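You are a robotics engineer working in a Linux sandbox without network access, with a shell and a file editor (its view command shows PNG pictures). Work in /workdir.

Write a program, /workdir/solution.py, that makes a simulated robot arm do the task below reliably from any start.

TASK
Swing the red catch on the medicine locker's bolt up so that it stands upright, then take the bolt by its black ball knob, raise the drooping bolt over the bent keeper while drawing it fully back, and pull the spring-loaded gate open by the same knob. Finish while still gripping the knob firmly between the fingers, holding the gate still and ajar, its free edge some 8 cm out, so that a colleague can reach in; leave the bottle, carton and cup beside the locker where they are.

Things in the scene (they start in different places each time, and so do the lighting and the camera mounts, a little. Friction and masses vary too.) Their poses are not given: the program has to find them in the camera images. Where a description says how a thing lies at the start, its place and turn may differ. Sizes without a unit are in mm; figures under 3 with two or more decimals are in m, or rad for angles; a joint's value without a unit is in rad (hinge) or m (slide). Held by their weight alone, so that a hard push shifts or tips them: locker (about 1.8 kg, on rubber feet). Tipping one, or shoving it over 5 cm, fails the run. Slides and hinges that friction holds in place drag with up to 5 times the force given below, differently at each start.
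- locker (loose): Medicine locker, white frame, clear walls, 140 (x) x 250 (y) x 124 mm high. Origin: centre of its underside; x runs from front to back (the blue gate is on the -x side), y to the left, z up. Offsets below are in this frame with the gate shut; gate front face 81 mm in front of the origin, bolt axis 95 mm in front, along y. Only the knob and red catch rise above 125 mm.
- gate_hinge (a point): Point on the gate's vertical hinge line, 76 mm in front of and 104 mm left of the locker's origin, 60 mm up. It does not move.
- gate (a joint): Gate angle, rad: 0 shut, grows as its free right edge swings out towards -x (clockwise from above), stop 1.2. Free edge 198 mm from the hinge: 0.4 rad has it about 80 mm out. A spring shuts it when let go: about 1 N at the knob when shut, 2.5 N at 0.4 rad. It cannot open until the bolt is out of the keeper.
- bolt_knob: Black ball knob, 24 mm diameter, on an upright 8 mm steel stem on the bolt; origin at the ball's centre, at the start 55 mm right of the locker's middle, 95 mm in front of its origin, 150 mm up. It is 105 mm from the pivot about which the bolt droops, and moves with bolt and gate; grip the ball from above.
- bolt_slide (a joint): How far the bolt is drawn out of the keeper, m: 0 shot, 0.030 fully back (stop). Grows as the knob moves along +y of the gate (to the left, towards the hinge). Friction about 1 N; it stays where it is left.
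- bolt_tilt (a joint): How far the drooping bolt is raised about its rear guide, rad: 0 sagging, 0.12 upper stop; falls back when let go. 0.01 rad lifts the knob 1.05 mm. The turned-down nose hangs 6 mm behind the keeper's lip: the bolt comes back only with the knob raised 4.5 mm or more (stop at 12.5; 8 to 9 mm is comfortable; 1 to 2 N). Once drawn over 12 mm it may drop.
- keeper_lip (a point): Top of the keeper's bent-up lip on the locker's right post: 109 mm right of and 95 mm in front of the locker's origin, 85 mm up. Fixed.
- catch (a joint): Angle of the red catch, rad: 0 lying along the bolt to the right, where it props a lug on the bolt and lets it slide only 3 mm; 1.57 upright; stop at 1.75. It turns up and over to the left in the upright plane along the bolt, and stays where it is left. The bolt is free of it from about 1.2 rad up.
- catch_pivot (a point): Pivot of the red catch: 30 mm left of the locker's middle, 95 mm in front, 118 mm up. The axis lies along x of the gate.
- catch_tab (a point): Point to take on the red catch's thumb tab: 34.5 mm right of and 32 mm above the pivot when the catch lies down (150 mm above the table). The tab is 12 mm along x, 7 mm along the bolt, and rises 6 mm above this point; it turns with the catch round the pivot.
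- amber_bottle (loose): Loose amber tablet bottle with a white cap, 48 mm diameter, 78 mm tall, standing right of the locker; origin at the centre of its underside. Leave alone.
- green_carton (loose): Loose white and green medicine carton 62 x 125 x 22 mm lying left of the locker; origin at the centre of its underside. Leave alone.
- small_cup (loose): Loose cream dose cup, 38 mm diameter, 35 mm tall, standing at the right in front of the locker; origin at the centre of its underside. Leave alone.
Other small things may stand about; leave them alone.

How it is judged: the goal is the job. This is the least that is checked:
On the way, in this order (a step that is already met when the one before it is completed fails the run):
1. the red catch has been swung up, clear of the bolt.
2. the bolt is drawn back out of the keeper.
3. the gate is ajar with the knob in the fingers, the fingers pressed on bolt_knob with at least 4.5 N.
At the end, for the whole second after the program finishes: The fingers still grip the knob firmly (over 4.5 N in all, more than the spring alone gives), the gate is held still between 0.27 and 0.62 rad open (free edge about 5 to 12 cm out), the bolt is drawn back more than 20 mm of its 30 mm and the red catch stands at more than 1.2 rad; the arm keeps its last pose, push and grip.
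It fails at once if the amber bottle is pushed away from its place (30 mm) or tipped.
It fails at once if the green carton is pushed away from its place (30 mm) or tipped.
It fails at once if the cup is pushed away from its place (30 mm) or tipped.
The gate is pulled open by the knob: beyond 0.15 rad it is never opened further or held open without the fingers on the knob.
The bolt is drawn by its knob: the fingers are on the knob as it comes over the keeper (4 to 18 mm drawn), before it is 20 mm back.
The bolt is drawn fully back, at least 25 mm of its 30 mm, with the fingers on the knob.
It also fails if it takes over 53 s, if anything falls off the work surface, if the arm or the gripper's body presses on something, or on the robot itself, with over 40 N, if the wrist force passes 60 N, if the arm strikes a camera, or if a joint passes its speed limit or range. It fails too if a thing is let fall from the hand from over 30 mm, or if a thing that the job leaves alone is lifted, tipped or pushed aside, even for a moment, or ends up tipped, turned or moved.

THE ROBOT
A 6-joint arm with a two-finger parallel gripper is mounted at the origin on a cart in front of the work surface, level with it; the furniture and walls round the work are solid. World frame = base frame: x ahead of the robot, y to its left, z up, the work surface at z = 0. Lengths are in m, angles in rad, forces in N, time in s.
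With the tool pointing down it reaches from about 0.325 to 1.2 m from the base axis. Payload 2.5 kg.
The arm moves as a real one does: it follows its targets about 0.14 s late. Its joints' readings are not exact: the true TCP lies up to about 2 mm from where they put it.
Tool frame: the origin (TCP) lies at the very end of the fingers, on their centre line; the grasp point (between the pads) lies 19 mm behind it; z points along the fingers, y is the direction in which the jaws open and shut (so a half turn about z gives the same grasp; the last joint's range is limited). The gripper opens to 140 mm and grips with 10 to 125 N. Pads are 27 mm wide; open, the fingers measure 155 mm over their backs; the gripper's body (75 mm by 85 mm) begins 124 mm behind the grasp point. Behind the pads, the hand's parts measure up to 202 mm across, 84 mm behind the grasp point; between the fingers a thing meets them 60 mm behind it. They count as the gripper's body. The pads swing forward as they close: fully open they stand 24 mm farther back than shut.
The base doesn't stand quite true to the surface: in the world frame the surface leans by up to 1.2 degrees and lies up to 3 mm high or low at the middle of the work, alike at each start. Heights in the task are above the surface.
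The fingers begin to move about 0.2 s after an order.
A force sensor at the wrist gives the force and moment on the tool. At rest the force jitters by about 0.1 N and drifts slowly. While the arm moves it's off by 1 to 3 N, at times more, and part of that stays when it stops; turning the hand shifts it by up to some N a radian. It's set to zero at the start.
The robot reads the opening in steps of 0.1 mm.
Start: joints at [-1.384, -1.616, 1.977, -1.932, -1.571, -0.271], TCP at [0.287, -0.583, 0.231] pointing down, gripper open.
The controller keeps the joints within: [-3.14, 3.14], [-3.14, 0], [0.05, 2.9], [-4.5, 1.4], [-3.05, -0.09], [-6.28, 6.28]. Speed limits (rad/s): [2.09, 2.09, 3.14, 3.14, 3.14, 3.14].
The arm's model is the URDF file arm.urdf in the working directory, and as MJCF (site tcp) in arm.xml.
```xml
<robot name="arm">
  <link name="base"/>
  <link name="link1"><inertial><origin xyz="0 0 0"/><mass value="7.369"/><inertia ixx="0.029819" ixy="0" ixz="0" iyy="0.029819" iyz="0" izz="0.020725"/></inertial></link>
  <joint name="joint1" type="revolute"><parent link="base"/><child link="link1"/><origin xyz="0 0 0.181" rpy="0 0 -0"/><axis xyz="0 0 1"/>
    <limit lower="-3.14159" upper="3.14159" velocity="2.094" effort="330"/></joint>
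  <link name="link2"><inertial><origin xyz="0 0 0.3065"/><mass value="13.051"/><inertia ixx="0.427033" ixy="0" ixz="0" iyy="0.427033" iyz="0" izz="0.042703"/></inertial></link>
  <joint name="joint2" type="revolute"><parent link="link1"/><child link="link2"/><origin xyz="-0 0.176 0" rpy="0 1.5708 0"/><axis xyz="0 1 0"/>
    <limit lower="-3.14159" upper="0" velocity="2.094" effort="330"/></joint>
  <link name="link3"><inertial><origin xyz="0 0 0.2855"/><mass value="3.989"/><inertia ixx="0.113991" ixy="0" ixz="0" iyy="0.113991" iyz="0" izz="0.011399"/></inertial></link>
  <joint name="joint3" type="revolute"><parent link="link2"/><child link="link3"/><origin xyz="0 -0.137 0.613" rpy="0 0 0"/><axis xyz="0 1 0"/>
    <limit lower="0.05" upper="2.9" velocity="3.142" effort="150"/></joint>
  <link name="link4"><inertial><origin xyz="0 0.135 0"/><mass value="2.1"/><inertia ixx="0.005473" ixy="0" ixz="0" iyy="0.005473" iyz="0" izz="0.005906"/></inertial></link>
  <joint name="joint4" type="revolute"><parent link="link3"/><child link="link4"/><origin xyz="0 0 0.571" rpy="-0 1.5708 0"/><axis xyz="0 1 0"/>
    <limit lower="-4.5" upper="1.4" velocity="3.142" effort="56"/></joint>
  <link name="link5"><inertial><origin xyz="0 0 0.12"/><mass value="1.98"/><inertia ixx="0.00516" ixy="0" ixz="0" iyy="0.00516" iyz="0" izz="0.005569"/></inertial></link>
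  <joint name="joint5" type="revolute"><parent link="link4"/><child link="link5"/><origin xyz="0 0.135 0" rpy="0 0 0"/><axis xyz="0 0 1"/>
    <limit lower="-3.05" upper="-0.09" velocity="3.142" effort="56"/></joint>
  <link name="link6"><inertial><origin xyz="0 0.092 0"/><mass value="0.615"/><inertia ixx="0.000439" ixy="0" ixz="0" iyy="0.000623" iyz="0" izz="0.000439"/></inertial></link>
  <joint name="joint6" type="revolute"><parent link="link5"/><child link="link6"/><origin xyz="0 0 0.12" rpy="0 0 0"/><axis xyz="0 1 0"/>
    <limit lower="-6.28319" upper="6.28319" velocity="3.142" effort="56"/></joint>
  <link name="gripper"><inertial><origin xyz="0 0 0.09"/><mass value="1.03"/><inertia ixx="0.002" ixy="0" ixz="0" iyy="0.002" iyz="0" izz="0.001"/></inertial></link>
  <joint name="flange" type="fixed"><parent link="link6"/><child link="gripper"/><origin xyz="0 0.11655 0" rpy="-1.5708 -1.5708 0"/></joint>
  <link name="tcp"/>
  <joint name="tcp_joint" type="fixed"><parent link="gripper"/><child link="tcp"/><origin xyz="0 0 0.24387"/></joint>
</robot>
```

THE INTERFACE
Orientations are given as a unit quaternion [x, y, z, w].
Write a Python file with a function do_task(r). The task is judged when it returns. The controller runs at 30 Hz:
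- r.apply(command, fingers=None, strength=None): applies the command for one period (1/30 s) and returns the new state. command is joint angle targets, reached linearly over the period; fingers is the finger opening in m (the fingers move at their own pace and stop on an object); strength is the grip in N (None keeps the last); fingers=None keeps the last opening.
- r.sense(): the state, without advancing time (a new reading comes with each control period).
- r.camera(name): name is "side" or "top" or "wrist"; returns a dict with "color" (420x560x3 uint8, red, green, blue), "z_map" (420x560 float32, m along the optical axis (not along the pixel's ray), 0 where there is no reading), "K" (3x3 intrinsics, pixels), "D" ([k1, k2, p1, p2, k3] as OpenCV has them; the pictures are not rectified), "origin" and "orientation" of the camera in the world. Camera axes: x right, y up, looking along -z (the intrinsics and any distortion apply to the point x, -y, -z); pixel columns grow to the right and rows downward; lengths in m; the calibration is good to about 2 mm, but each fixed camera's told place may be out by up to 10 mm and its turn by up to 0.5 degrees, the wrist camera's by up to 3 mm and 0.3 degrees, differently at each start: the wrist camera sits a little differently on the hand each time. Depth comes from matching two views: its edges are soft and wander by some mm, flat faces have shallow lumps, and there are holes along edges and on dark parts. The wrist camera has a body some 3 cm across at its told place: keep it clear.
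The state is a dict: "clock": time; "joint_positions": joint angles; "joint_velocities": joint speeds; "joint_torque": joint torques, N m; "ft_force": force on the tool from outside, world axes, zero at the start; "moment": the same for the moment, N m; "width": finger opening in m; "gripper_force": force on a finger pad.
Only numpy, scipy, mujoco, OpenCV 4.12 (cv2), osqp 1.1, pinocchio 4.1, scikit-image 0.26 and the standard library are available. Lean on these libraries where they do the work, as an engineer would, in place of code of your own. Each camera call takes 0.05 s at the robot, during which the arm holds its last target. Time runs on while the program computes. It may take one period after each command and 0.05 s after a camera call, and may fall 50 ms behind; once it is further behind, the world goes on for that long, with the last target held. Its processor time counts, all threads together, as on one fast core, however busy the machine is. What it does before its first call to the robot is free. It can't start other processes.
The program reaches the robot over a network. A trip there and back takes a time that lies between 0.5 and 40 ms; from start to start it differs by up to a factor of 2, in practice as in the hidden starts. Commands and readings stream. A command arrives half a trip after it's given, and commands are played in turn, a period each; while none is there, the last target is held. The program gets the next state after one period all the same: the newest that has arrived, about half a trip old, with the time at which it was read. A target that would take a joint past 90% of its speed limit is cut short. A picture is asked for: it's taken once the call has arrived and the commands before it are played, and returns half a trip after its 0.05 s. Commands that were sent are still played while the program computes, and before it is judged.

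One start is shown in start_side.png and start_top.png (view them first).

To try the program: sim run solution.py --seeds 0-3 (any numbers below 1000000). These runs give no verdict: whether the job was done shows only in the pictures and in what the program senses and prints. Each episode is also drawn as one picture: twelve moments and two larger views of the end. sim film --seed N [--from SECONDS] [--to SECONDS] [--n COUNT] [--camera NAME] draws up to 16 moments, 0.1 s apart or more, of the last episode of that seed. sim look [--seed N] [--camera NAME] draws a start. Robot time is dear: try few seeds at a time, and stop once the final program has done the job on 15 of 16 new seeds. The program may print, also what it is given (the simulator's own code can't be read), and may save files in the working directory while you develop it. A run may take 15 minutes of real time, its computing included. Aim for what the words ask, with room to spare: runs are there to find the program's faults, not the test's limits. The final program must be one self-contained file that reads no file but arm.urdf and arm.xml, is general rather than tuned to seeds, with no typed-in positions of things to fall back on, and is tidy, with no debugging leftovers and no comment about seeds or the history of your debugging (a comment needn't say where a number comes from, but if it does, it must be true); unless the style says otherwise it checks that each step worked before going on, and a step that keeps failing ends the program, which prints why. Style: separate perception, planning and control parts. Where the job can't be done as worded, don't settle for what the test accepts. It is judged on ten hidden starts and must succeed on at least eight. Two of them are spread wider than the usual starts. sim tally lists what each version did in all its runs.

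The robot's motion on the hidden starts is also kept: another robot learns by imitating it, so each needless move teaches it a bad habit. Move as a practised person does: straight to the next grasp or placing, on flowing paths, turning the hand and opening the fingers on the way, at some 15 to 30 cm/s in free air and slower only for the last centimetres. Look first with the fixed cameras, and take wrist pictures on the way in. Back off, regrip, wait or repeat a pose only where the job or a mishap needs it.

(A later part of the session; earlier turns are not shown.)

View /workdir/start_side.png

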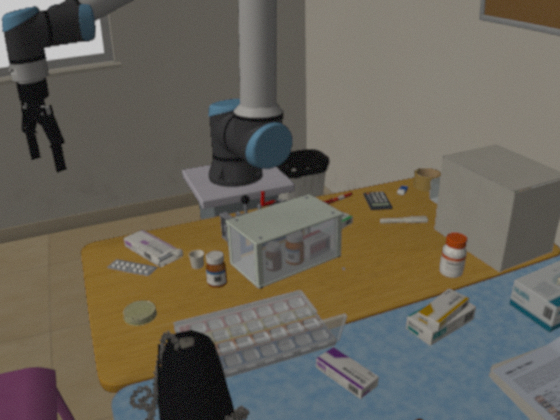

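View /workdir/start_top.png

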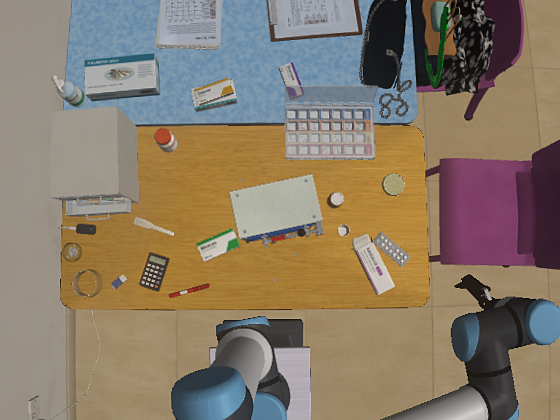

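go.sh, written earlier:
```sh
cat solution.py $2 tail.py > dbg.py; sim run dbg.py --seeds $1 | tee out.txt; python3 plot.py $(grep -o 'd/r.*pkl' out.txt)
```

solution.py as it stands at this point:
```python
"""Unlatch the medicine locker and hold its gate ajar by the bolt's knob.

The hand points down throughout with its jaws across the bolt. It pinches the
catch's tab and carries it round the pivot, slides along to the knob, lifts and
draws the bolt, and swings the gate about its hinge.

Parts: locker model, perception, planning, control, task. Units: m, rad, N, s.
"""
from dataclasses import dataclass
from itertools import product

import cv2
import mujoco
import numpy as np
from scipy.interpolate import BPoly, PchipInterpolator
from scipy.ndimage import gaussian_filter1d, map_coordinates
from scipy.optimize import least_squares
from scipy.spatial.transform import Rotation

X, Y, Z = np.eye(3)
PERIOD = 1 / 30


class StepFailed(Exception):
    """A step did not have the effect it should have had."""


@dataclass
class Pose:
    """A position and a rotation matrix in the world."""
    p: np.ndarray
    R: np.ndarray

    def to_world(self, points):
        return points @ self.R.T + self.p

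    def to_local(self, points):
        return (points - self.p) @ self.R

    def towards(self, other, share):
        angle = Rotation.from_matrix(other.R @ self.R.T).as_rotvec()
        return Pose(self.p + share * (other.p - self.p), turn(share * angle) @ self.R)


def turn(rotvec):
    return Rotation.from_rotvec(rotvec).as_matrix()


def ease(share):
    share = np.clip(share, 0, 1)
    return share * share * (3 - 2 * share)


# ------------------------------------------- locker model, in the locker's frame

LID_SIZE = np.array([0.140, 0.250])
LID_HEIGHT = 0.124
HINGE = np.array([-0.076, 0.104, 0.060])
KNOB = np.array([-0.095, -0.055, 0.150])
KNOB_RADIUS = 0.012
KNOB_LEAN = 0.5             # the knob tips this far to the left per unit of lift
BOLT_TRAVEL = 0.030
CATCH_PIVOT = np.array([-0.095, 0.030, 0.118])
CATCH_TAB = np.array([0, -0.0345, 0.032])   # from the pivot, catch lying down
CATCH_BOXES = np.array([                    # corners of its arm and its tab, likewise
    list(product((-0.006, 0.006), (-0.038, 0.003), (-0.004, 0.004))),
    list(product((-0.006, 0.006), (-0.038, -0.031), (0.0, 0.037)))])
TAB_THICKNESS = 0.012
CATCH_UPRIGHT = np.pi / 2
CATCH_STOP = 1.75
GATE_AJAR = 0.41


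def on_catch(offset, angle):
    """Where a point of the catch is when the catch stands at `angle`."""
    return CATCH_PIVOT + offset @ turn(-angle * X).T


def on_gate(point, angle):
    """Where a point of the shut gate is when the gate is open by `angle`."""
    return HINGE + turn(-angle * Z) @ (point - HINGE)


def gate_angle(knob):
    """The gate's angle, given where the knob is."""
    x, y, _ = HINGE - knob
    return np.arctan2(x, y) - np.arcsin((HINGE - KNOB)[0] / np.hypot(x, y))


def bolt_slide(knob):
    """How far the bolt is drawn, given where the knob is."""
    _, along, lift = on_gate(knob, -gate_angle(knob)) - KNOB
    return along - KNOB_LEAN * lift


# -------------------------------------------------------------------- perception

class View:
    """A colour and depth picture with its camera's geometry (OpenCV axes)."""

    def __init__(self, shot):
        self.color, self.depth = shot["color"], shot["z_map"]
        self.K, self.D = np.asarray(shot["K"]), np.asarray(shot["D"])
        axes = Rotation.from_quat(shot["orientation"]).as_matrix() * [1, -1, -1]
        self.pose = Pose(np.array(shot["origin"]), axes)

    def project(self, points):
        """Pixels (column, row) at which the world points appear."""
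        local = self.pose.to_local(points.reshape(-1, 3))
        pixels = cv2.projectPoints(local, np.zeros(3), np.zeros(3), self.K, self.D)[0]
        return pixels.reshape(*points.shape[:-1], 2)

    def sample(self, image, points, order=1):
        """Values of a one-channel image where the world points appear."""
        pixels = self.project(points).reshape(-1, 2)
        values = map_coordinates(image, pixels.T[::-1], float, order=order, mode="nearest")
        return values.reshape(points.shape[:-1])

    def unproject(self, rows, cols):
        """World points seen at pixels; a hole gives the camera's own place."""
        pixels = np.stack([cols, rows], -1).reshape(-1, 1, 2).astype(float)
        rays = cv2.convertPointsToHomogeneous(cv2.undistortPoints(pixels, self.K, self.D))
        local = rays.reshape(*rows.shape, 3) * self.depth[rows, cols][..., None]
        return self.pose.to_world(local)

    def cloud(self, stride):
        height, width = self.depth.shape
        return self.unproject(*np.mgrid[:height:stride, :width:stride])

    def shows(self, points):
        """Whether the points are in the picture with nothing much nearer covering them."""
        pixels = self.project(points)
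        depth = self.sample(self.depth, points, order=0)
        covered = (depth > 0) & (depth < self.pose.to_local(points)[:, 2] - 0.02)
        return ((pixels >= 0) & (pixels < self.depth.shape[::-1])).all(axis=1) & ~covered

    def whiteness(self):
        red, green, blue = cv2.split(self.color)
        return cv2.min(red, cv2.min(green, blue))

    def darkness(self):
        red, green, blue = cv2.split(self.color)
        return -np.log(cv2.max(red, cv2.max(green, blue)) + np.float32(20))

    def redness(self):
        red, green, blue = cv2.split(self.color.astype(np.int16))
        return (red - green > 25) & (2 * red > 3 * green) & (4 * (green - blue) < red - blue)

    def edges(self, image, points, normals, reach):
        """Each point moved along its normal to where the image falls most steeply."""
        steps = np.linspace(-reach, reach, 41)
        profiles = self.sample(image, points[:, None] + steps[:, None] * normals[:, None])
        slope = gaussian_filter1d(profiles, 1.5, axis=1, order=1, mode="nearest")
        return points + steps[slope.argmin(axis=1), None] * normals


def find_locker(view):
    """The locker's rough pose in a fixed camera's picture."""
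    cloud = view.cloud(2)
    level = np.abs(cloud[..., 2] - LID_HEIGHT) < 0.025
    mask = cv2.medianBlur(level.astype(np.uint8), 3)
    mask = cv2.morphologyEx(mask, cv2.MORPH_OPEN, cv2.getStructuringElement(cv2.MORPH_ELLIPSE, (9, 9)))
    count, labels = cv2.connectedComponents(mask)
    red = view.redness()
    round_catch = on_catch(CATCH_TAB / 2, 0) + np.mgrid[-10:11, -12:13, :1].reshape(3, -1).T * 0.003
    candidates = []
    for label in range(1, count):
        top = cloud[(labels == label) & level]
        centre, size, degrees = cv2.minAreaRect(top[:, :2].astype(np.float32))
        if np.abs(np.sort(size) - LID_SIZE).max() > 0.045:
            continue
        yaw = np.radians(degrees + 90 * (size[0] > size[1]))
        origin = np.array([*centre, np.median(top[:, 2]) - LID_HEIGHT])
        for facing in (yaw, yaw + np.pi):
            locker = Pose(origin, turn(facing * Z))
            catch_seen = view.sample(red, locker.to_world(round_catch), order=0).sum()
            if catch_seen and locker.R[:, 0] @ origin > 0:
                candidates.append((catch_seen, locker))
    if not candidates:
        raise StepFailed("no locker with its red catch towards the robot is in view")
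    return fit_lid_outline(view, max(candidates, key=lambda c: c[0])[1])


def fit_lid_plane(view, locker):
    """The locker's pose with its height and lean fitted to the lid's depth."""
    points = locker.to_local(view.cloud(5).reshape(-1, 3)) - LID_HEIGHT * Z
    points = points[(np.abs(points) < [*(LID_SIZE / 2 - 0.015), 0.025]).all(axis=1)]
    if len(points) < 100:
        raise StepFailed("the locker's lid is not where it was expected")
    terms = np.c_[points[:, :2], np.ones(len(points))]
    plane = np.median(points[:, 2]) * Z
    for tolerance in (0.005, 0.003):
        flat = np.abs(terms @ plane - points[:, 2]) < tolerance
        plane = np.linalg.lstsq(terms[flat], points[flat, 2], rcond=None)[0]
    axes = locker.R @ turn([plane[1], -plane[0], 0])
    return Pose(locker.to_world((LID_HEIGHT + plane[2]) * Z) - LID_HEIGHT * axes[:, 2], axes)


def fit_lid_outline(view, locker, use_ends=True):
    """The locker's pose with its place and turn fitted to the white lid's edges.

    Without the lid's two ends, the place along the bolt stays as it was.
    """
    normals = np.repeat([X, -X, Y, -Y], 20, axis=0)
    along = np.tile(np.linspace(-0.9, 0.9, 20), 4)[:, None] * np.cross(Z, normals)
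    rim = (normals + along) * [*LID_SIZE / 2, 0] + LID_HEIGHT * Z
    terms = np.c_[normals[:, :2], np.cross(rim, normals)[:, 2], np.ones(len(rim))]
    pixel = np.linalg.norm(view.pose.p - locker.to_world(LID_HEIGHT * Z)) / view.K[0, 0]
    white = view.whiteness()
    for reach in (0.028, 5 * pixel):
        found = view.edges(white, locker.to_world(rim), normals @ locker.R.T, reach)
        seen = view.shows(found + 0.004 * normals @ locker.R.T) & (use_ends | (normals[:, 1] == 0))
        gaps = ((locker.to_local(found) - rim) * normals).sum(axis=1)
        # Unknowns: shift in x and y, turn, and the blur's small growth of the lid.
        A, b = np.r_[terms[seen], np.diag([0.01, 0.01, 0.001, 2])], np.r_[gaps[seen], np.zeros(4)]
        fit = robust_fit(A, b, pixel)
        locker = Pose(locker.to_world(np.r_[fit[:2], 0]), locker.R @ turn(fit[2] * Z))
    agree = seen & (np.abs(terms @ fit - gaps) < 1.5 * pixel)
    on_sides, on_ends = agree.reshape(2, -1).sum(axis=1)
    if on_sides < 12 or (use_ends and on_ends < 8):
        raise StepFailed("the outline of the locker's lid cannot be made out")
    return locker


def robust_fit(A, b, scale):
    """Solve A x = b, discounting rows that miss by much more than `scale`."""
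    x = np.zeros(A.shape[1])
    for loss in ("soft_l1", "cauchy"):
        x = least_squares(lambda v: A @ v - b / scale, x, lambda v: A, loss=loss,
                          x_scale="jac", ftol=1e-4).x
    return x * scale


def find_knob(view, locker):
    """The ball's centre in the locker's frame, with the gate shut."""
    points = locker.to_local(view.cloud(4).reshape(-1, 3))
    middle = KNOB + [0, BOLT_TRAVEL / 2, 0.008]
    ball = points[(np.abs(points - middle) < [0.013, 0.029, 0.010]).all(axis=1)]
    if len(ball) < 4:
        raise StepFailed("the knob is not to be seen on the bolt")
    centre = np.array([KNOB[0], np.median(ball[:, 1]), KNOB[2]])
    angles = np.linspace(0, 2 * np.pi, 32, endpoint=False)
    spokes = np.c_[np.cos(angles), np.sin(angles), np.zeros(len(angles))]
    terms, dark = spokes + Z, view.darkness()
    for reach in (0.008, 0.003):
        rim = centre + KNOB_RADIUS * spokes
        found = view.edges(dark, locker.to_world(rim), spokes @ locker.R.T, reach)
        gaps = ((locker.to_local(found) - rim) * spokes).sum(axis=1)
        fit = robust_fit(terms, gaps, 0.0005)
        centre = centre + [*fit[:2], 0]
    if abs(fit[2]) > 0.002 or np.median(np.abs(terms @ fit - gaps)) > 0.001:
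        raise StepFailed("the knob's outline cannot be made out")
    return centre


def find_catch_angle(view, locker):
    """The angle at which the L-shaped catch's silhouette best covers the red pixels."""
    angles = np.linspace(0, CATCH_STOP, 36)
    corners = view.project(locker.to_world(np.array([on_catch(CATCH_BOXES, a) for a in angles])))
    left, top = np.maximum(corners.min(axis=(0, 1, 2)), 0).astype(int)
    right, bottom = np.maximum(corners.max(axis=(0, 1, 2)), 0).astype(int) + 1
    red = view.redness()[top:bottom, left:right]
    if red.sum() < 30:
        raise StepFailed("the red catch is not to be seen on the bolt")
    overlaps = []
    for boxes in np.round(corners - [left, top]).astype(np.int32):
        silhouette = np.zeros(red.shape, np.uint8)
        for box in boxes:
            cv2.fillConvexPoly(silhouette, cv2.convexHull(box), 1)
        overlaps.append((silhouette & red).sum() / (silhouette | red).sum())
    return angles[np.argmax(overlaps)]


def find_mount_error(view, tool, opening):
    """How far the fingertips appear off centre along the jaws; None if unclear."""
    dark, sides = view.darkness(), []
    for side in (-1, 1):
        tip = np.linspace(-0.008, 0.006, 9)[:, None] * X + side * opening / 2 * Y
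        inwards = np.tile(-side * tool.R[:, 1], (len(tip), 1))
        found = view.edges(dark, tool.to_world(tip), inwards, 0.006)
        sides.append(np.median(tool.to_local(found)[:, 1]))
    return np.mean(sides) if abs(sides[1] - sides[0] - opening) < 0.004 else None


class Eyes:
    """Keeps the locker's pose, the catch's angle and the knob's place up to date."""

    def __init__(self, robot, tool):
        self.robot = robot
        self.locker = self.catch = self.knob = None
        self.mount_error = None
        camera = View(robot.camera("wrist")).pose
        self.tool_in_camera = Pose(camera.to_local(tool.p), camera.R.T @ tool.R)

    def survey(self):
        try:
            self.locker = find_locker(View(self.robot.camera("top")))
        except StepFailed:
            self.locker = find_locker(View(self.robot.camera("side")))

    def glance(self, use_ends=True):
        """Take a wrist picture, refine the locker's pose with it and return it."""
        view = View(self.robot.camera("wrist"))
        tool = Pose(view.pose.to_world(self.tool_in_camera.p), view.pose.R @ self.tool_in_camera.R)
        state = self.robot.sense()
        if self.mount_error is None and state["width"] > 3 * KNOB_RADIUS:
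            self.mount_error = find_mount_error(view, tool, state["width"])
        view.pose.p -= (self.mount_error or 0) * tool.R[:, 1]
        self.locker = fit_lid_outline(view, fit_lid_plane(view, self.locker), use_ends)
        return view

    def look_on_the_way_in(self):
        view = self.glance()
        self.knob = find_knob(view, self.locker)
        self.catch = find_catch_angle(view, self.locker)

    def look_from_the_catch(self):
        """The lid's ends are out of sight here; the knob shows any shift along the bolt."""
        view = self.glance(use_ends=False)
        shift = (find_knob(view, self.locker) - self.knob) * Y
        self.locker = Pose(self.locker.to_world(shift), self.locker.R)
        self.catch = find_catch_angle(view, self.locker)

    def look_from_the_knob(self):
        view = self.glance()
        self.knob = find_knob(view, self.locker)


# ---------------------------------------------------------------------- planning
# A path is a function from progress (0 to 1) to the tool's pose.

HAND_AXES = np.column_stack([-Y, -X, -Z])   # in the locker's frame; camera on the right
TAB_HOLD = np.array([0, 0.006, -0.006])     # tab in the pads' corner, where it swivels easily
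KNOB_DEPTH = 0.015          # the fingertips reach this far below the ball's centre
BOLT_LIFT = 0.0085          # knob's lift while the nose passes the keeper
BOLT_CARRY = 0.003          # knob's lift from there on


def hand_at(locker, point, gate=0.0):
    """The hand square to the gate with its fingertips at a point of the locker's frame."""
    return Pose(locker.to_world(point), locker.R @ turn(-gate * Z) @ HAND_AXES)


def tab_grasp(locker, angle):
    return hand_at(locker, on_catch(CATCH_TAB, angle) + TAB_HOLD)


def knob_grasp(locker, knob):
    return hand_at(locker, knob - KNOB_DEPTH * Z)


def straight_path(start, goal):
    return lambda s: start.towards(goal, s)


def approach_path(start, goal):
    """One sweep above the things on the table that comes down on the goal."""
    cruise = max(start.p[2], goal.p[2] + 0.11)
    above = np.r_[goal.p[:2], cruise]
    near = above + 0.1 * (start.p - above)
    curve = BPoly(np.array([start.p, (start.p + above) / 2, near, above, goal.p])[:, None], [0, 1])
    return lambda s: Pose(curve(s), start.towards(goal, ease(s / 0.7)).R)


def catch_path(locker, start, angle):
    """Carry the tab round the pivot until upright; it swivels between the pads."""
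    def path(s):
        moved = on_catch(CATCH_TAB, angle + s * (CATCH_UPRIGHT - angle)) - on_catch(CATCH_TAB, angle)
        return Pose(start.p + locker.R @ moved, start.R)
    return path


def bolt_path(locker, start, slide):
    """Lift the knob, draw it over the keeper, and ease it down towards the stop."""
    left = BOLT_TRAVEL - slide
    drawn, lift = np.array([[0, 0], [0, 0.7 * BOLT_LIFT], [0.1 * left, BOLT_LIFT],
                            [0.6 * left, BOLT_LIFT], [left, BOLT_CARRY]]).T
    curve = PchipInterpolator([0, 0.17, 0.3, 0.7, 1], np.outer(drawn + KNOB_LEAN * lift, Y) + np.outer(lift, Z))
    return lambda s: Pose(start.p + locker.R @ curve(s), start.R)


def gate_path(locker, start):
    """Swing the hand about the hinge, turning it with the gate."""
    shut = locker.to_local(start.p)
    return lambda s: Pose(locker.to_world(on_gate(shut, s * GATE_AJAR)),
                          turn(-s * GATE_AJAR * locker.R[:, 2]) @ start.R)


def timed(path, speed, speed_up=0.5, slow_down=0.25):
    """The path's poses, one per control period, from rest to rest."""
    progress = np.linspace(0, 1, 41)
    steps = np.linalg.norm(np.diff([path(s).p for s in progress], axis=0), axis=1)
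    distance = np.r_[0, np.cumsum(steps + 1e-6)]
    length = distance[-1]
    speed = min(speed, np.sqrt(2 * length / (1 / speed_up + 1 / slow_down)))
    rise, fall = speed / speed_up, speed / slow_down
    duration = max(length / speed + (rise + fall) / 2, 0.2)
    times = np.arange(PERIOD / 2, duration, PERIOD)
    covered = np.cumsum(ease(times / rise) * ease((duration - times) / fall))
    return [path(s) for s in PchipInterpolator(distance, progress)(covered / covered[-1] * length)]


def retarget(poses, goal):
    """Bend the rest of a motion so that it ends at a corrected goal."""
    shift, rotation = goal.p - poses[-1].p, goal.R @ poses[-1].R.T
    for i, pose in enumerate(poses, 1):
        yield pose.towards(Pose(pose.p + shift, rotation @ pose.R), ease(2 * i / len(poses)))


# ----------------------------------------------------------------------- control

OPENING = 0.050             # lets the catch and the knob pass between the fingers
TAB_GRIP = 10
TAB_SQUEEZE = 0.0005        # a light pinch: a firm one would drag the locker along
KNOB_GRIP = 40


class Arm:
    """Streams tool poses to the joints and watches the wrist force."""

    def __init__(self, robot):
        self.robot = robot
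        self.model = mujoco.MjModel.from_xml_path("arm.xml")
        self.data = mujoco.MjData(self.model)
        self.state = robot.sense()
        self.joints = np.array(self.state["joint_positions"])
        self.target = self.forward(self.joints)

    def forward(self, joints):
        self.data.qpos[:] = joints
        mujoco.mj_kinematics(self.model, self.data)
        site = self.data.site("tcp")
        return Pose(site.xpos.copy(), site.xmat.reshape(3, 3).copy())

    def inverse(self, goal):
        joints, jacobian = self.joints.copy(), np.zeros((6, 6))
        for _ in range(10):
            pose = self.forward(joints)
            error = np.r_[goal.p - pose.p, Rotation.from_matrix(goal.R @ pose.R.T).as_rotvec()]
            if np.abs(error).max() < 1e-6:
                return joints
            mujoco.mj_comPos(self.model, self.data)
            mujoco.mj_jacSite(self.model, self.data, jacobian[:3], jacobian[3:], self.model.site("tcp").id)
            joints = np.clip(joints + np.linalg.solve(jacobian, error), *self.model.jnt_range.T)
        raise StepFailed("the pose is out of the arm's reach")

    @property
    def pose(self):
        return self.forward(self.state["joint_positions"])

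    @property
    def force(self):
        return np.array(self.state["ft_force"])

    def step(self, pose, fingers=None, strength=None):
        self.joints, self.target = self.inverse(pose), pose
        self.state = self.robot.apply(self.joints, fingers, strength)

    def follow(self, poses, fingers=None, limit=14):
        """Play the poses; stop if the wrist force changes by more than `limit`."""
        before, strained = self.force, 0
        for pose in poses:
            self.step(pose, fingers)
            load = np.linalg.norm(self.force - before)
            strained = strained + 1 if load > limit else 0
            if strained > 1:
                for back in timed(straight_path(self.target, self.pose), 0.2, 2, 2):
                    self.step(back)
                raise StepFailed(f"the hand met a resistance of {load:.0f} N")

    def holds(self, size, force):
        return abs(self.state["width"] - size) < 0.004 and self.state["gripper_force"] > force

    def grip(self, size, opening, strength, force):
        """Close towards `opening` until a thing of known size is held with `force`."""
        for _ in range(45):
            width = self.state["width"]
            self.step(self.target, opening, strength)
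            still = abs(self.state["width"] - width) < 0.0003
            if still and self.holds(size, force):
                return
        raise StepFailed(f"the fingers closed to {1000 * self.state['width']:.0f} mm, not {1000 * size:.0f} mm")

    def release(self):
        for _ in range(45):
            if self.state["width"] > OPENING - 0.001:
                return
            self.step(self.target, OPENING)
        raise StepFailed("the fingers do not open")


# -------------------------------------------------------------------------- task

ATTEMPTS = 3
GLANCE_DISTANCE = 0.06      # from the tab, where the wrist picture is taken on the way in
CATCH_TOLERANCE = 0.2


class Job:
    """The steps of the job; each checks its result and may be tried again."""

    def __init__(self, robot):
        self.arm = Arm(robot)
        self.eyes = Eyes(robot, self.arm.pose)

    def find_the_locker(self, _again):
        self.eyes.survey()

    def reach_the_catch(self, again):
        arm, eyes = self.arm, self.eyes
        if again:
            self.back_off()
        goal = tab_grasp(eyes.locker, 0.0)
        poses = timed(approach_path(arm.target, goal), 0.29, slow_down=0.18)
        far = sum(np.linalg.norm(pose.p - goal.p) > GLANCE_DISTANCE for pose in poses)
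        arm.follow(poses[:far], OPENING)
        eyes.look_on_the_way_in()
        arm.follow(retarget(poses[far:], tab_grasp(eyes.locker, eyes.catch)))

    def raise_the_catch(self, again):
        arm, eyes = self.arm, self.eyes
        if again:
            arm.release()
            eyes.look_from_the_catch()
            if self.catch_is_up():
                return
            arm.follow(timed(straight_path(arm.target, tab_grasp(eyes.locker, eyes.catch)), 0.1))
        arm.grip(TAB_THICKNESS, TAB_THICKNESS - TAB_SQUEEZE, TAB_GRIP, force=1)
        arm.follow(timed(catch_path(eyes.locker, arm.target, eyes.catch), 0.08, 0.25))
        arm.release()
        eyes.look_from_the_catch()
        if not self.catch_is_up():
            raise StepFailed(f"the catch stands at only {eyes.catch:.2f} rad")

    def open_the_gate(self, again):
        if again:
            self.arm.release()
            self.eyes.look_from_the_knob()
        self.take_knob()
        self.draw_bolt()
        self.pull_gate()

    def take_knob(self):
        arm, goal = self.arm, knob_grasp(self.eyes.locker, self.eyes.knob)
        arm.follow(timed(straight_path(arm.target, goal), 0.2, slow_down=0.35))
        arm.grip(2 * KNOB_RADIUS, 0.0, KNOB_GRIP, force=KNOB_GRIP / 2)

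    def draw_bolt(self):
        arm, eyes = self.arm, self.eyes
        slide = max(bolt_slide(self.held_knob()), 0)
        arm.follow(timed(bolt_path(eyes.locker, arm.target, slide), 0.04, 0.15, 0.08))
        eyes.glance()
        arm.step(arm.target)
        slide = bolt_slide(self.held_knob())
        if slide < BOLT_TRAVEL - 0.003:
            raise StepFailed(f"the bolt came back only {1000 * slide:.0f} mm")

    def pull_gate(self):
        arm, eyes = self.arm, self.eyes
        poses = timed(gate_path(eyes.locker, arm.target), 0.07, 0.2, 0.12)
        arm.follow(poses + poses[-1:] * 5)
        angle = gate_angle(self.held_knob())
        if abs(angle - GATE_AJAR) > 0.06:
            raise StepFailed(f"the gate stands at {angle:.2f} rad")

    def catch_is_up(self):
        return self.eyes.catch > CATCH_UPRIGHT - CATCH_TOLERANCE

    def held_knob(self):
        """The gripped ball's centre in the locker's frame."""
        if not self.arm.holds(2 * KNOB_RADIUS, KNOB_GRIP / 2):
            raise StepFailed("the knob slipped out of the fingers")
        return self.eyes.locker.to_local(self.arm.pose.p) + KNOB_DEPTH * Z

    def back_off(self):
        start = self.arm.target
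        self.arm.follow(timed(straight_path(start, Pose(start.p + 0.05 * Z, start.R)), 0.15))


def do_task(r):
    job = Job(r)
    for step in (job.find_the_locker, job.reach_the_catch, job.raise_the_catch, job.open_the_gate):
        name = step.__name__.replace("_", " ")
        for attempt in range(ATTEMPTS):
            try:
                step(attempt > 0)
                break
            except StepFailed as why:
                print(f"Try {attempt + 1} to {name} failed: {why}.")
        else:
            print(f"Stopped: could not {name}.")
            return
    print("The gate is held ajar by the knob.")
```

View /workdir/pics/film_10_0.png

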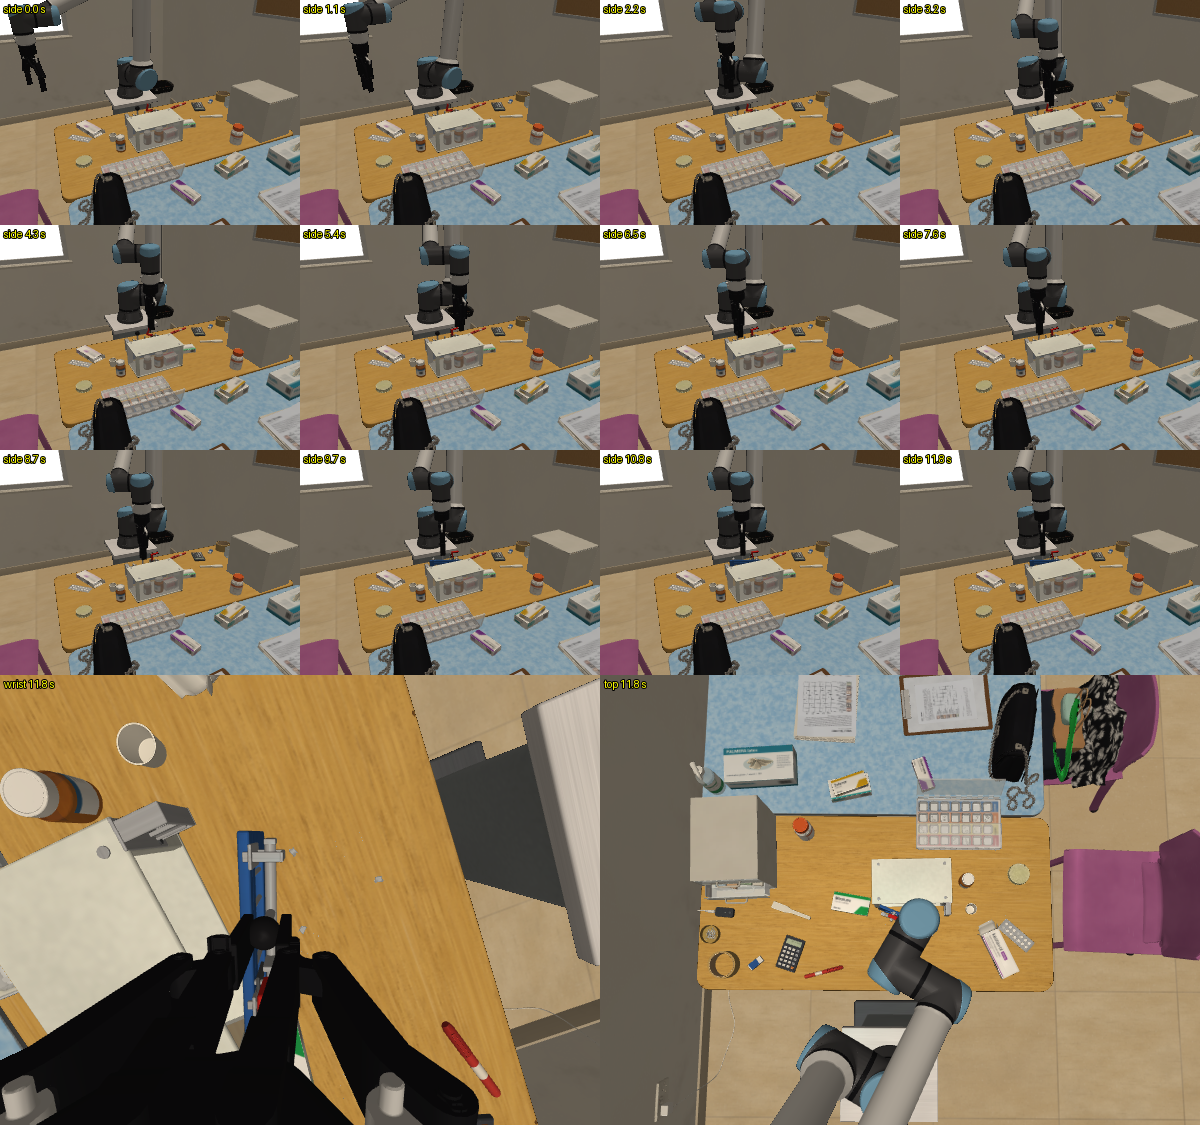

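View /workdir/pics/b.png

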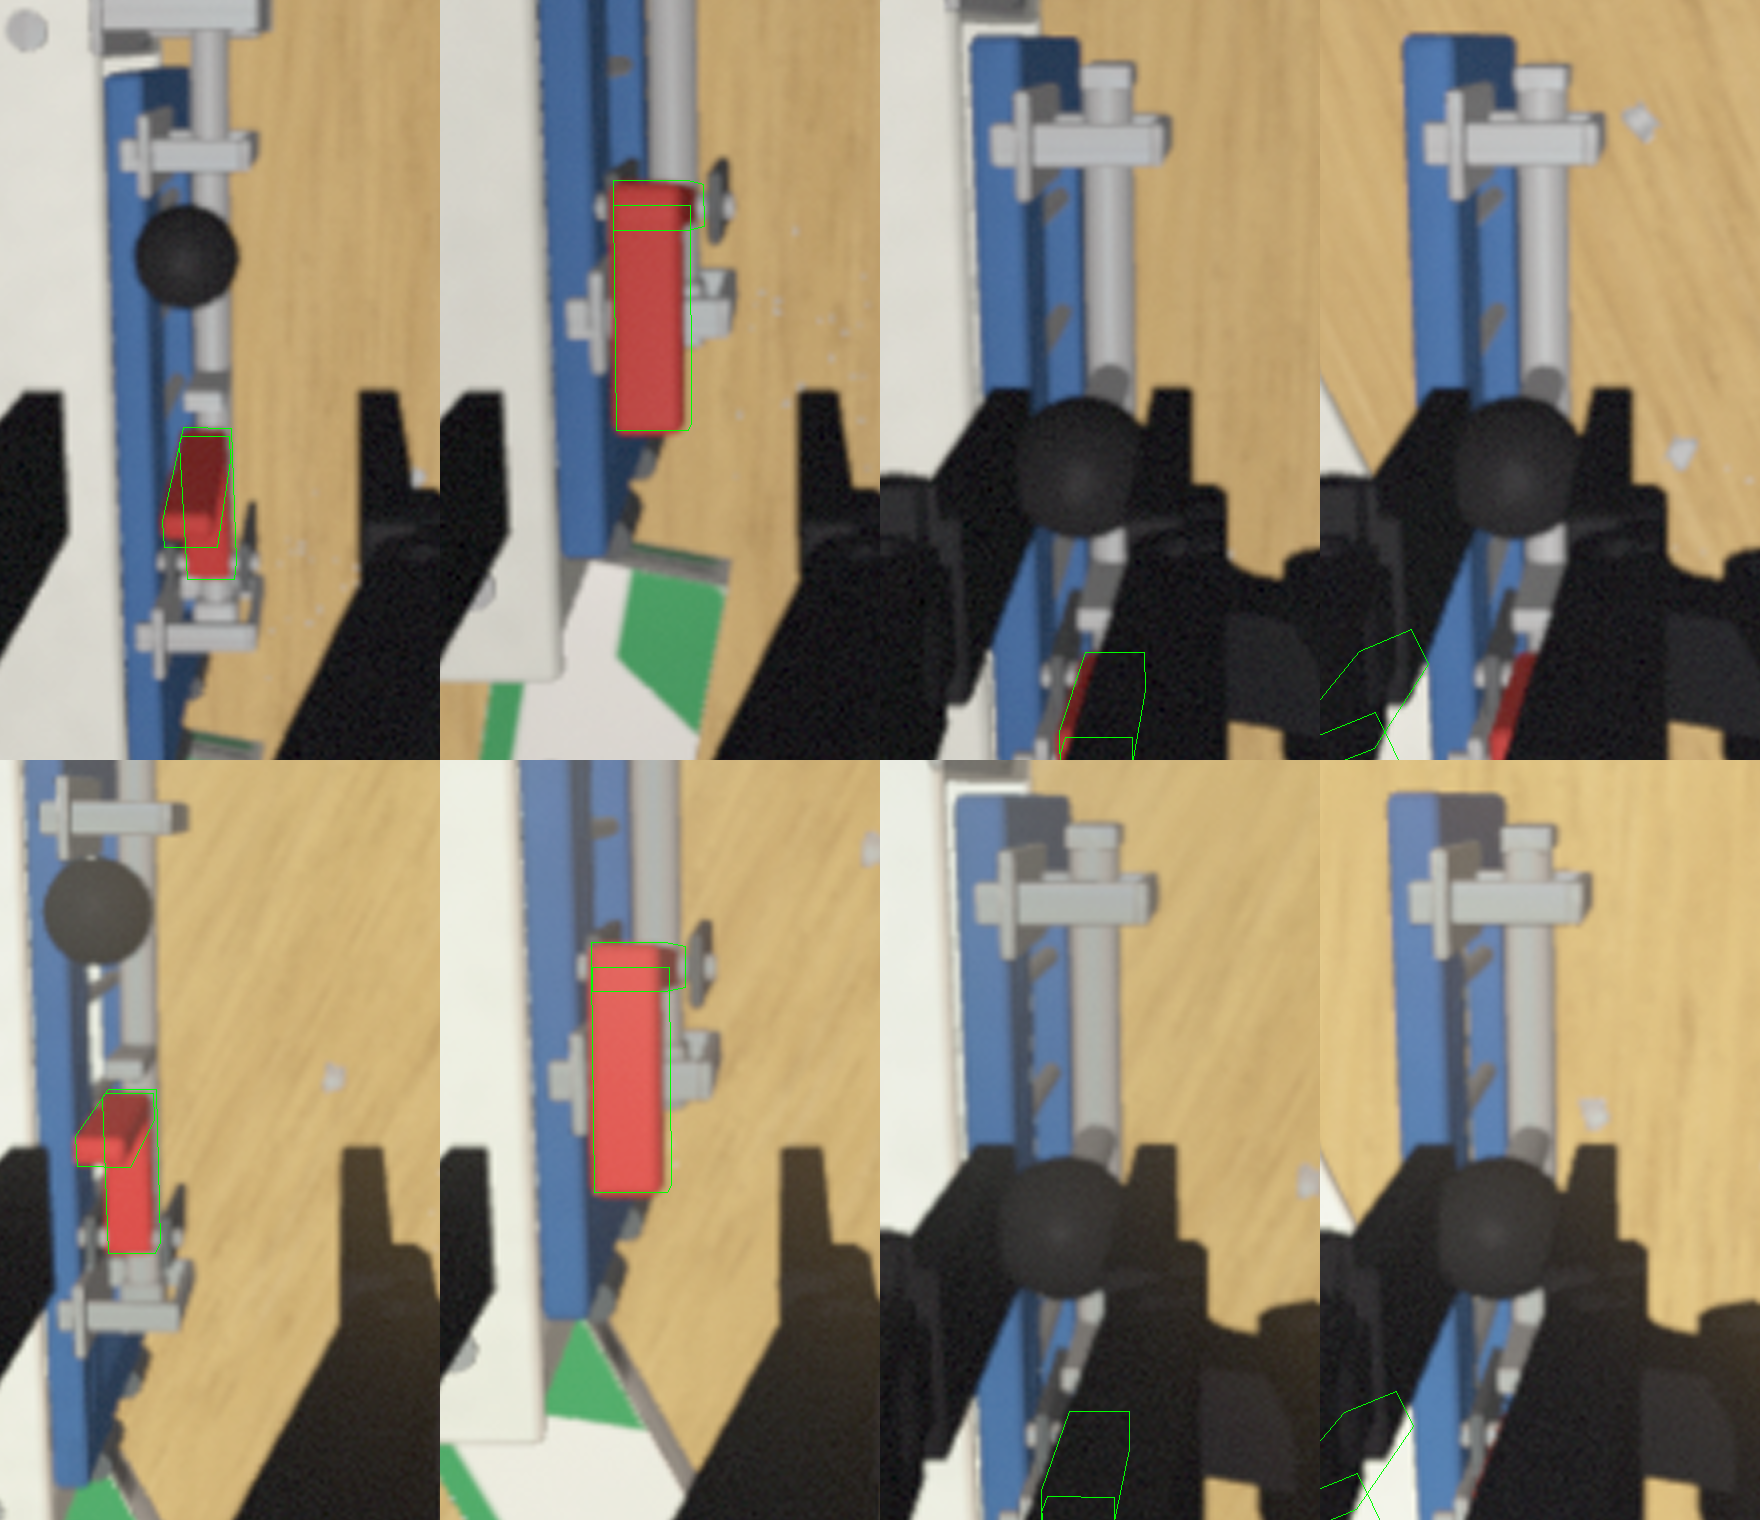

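```bash
cd /workdir; python3 - <<'E'
s=open('solution.py').read()
def R(a,b):
    global s
    assert s.count(a)==1,a
    s=s.replace(a,b)
R('KNOB_GRIP = 40','KNOB_GRIP = 25')
R('''- size) < 0.004 and''','''- size) < 0.005 and''')
R('''BOLT_CARRY = 0.003          # knob's lift from there on
''','''BOLT_CARRY = 0.003          # knob's lift from there on
BOLT_EXTRA = 0.001          # extra travel that the give of the pads takes up
CATCH_EXTRA = 0.08          # likewise
''')
R('''    def path(s):
        moved = on_catch(CATCH_TAB, angle + s * (CATCH_UPRIGHT - angle))''','''    swing = CATCH_UPRIGHT + CATCH_EXTRA - angle

    def path(s):
        moved = on_catch(CATCH_TAB, angle + s * swing)''')
R('''    left = BOLT_TRAVEL - slide
    drawn, lift = np.array([[0, 0], [0, 0.7 * BOLT_LIFT], [0.1 * left, BOLT_LIFT],
                            [0.6 * left, BOLT_LIFT], [left, BOLT_CARRY]]).T
    curve = PchipInterpolator([0, 0.17, 0.3, 0.7, 1], np.outer(drawn + KNOB_LEAN * lift, Y) + np.outer(lift, Z))
''','''    rest = BOLT_TRAVEL + BOLT_EXTRA - slide
    high = BOLT_LIFT if slide < BOLT_TRAVEL / 2 else BOLT_CARRY
    drawn = rest * np.array([0, 0, 0.1, 0.6, 1])
    lift = np.array([0, 0.7 * high, high, high, BOLT_CARRY])
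    moves = np.outer(drawn + KNOB_LEAN * lift, Y) + np.outer(lift, Z)
    curve = PchipInterpolator([0, 0.17, 0.3, 0.7, 1], moves)
''')
R('def gate_path(locker, start):','def gate_path(locker, start, swing):')
R('''    shut = locker.to_local(start.p)
    return lambda s: Pose(locker.to_world(on_gate(shut, s * GATE_AJAR)),
                          turn(-s * GATE_AJAR *''','''    point = locker.to_local(start.p)
    return lambda s: Pose(locker.to_world(on_gate(point, s * swing)),
                          turn(-s * swing *''')
R('gate_path(eyes.locker, arm.target)','gate_path(eyes.locker, arm.target, GATE_AJAR)')
R('GATE_AJAR = 0.41','GATE_AJAR = 0.42')
R('''        if again:
            self.arm.release()
''','''        if again:
            self.ease_gate_shut()
            self.arm.release()
''')
R('''    def catch_is_up''','''    def ease_gate_shut(self):
        """Keeps an open gate from slamming when the knob is let go."""
        arm = self.arm
        angle = gate_angle(self.eyes.locker.to_local(arm.target.p))
        if angle > 0.03:
            arm.follow(timed(gate_path(self.eyes.locker, arm.target, -angle), 0.05),
                       None if arm.holds(2 * KNOB_RADIUS, 1) else OPENING)

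    def catch_is_up''')
R('''        self.knob = find_knob(view, self.locker)
        self.catch =''','''        knob = find_knob(view, self.locker)
        shift = (knob - KNOB) * X       # the ball marks the bolt's line better than the lid does
        self.locker, self.knob = self.locker.shifted(shift), knob - shift
        self.catch =''')
R('''        shift = (find_knob(view, self.locker) - self.knob) * Y
        self.locker = Pose(self.locker.to_world(shift), self.locker.R)
''','''        self.locker = self.locker.shifted((find_knob(view, self.locker) - self.knob) * (X + Y))
''')
R("the knob shows any shift along the bolt","the knob shows whether the locker has shifted")
R("(find_knob(view, self.locker) - self.knob) * (X + Y)","find_knob(view, self.locker) - self.knob")
R('''    def towards(''','''    def shifted(self, offset):
        return Pose(self.to_world(offset), self.R)

    def towards(''')
R('''        arm.grip(TAB_THICKNESS, TAB_THICKNESS - TAB_SQUEEZE,''','''        squeeze = TAB_SQUEEZE * (1.6 if again else 1)
        arm.grip(TAB_THICKNESS, TAB_THICKNESS - squeeze,''')
open('solution.py','w').write(s)
E
bash go.sh 2-6
cat > tip.py <<'E'
import sys,pickle,glob
from solution import *
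class F:
    i=-1
    def camera(s,n):s.i+=1;return d['C'][s.i][1]
    def sense(s):return d['C'][max(s.i,0)][2]
for f in glob.glob('d/r*'):
    d=pickle.load(open(f,'rb'));e=Job(F()).eyes;e.survey();v=e.glance();tool=Pose(v.pose.to_world(e.tool_in_camera.p), v.pose.R @ e.tool_in_camera.R).shifted(e.mount_error*Y)
    p=np.array([[.0135,y,0] for y in(-.029,.029)])
    print(f,tool.to_local(v.edges(v.darkness(),tool.to_world(p),np.tile(tool.R[:,0],(2,1)),.009))[:,0]*1e3-13.5)
E
python3 tip.py
```

View /workdir/pics/a.png

```text
seed 2: ran (14.47 s)
  peaks (forces smoothed over 0.04 s; joint_speed as a share of its limit): {'wrist_N': 6.92, 'joint_speed': 0.39}
  printed:
    3.42 reach_the_catch [559.4 -77.6   2.6] -15.83 catch 0.40 knob [-95.  -54.5] mount -0.2
    5.32 raise_the_catch [557.7 -77.8   2. ] -15.88 catch 0.50 knob [-95.  -54.5] mount -0.2
    Try 1 to g failed: the catch stands at only 0.50 rad.
    8.10 raise_the_catch [557.7 -78.1   1.9] -15.98 catch 1.50 knob [-95.  -54.5] mount -0.2
    9.62 take_knob [557.7 -78.1   1.9] -15.98 slide 0.5 gate -0.000 w 21.5 g 24.9
    11.05 draw_bolt [557.4 -76.3   2.3] -16.04 slide 29.3 gate -0.007 w 21.5 g 24.8
    12.45 pull_gate [557.4 -76.3   2.3] -16.04 slide 29.6 gate 0.410 w 21.5 g 24.7
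    The gate is held ajar by the knob.
    end locker [558.  -77.6   2.3]
    d/r404233.pkl
seed 3: ran (11.85 s)
  peaks (forces smoothed over 0.04 s; joint_speed as a share of its limit): {'wrist_N': 9.11, 'joint_speed': 0.33}
  printed:
    3.44 reach_the_catch [543.7 -33.2   5.6] -3.42 catch 0.20 knob [-95.  -54.6] mount -1.1
    5.44 raise_the_catch [542.1 -32.7   4.7] -3.51 catch 1.45 knob [-95.  -54.6] mount -1.1
    7.00 take_knob [542.1 -32.7   4.7] -3.51 slide 0.3 gate -0.001 w 21.4 g 25.0
    8.43 draw_bolt [541.  -31.9   5.1] -3.70 slide 29.7 gate -0.010 w 21.4 g 25.0
    9.82 pull_gate [541.  -31.9   5.1] -3.70 slide 30.2 gate 0.408 w 21.4 g 24.9
    The gate is held ajar by the knob.
    end locker [540.9 -33.    5.2]
    d/r418985.pkl
seed 4: ran (12.05 s)
  peaks (forces smoothed over 0.04 s; joint_speed as a share of its limit): {'wrist_N': 7.94, 'joint_speed': 0.38}
  printed:
    3.62 reach_the_catch [635.8 -54.3  -0.8] -17.55 catch 0.25 knob [-95.  -55.4] mount -0.6
    5.59 raise_the_catch [634.7 -54.2  -1.2] -17.44 catch 1.55 knob [-95.  -55.4] mount -0.6
    7.16 take_knob [634.7 -54.2  -1.2] -17.44 slide -0.4 gate -0.001 w 21.6 g 24.6
    8.62 draw_bolt [ 6.345e+02 -5.390e+01 -6.000e-01] -17.59 slide 29.9 gate -0.004 w 21.6 g 24.7
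    10.03 pull_gate [ 6.345e+02 -5.390e+01 -6.000e-01] -17.59 slide 30.1 gate 0.414 w 21.6 g 24.7
    The gate is held ajar by the knob.
    the outline of the locker's lid cannot be made out
    d/r416944.pkl
seed 5: ran (12.26 s)
  peaks (forces smoothed over 0.04 s; joint_speed as a share of its limit): {'wrist_N': 9.16, 'joint_speed': 0.32}
  printed:
    3.81 reach_the_catch [657.1  22.5  -0. ] -6.10 catch 0.10 knob [-95.  -54.8] mount 0.0
    5.88 raise_the_catch [ 6.556e+02  2.220e+01 -3.000e-01] -6.17 catch 1.60 knob [-95.  -54.8] mount 0.0
    7.40 take_knob [ 6.556e+02  2.220e+01 -3.000e-01] -6.17 slide 0.2 gate -0.001 w 21.6 g 24.8
    8.82 draw_bolt [6.554e+02 2.350e+01 1.000e-01] -6.22 slide 29.3 gate -0.003 w 21.6 g 24.8
    10.22 pull_gate [6.554e+02 2.350e+01 1.000e-01] -6.22 slide 29.4 gate 0.415 w 21.6 g 24.9
    The gate is held ajar by the knob.
    end locker [655.4  22.6   0. ]
    d/r391771.pkl
seed 6: ran (11.09 s)
  peaks (forces smoothed over 0.04 s; joint_speed as a share of its limit): {'wrist_N': 8.29, 'joint_speed': 0.28}
  printed:
    3.08 reach_the_catch [ 645.1 -199.5    6. ] 4.15 catch 0.30 knob [-95.  -54.6] mount -0.3
    5.02 raise_the_catch [ 643.3 -198.1    5.3] 4.92 catch 1.45 knob [-95.  -54.6] mount -0.3
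    6.58 take_knob [ 643.3 -198.1    5.3] 4.92 slide 0.4 gate -0.001 w 21.4 g 25.0
    8.02 draw_bolt [ 649.9 -190.7    5.7] 2.86 slide 19.3 gate 0.044 w 21.4 g 25.0
    Try 1 to open the gate failed: the bolt came back only 19 mm.
    Try 2 to open the gate failed: the knob's outline cannot be made out.
    Try 3 to open the gate failed: the knob's outline cannot be made out.
    Stopped: could not open the gate.
    the outline of the locker's lid cannot be made out
    d/r397892.pkl
seed 2 drawn, picture: /workdir/pics/film_15_2.png
seed 3 drawn, picture: /workdir/pics/film_15_3.png
seed 4 drawn, picture: /workdir/pics/film_15_4.png
seed 5 drawn, picture: /workdir/pics/film_15_5.png
seed 6 drawn, picture: /workdir/pics/film_15_6.png
5 run
d/r419482.pkl [-4.5  -4.05]
d/r397892.pkl [-3.15 -3.15]
d/r391771.pkl [0.45 0.45]
d/r414269.pkl [-3.6 -3.6]
d/r418985.pkl [-2.7 -2.7]
d/r404233.pkl [-4.05 -4.05]
d/r416944.pkl [-0.9 -0.9]
```

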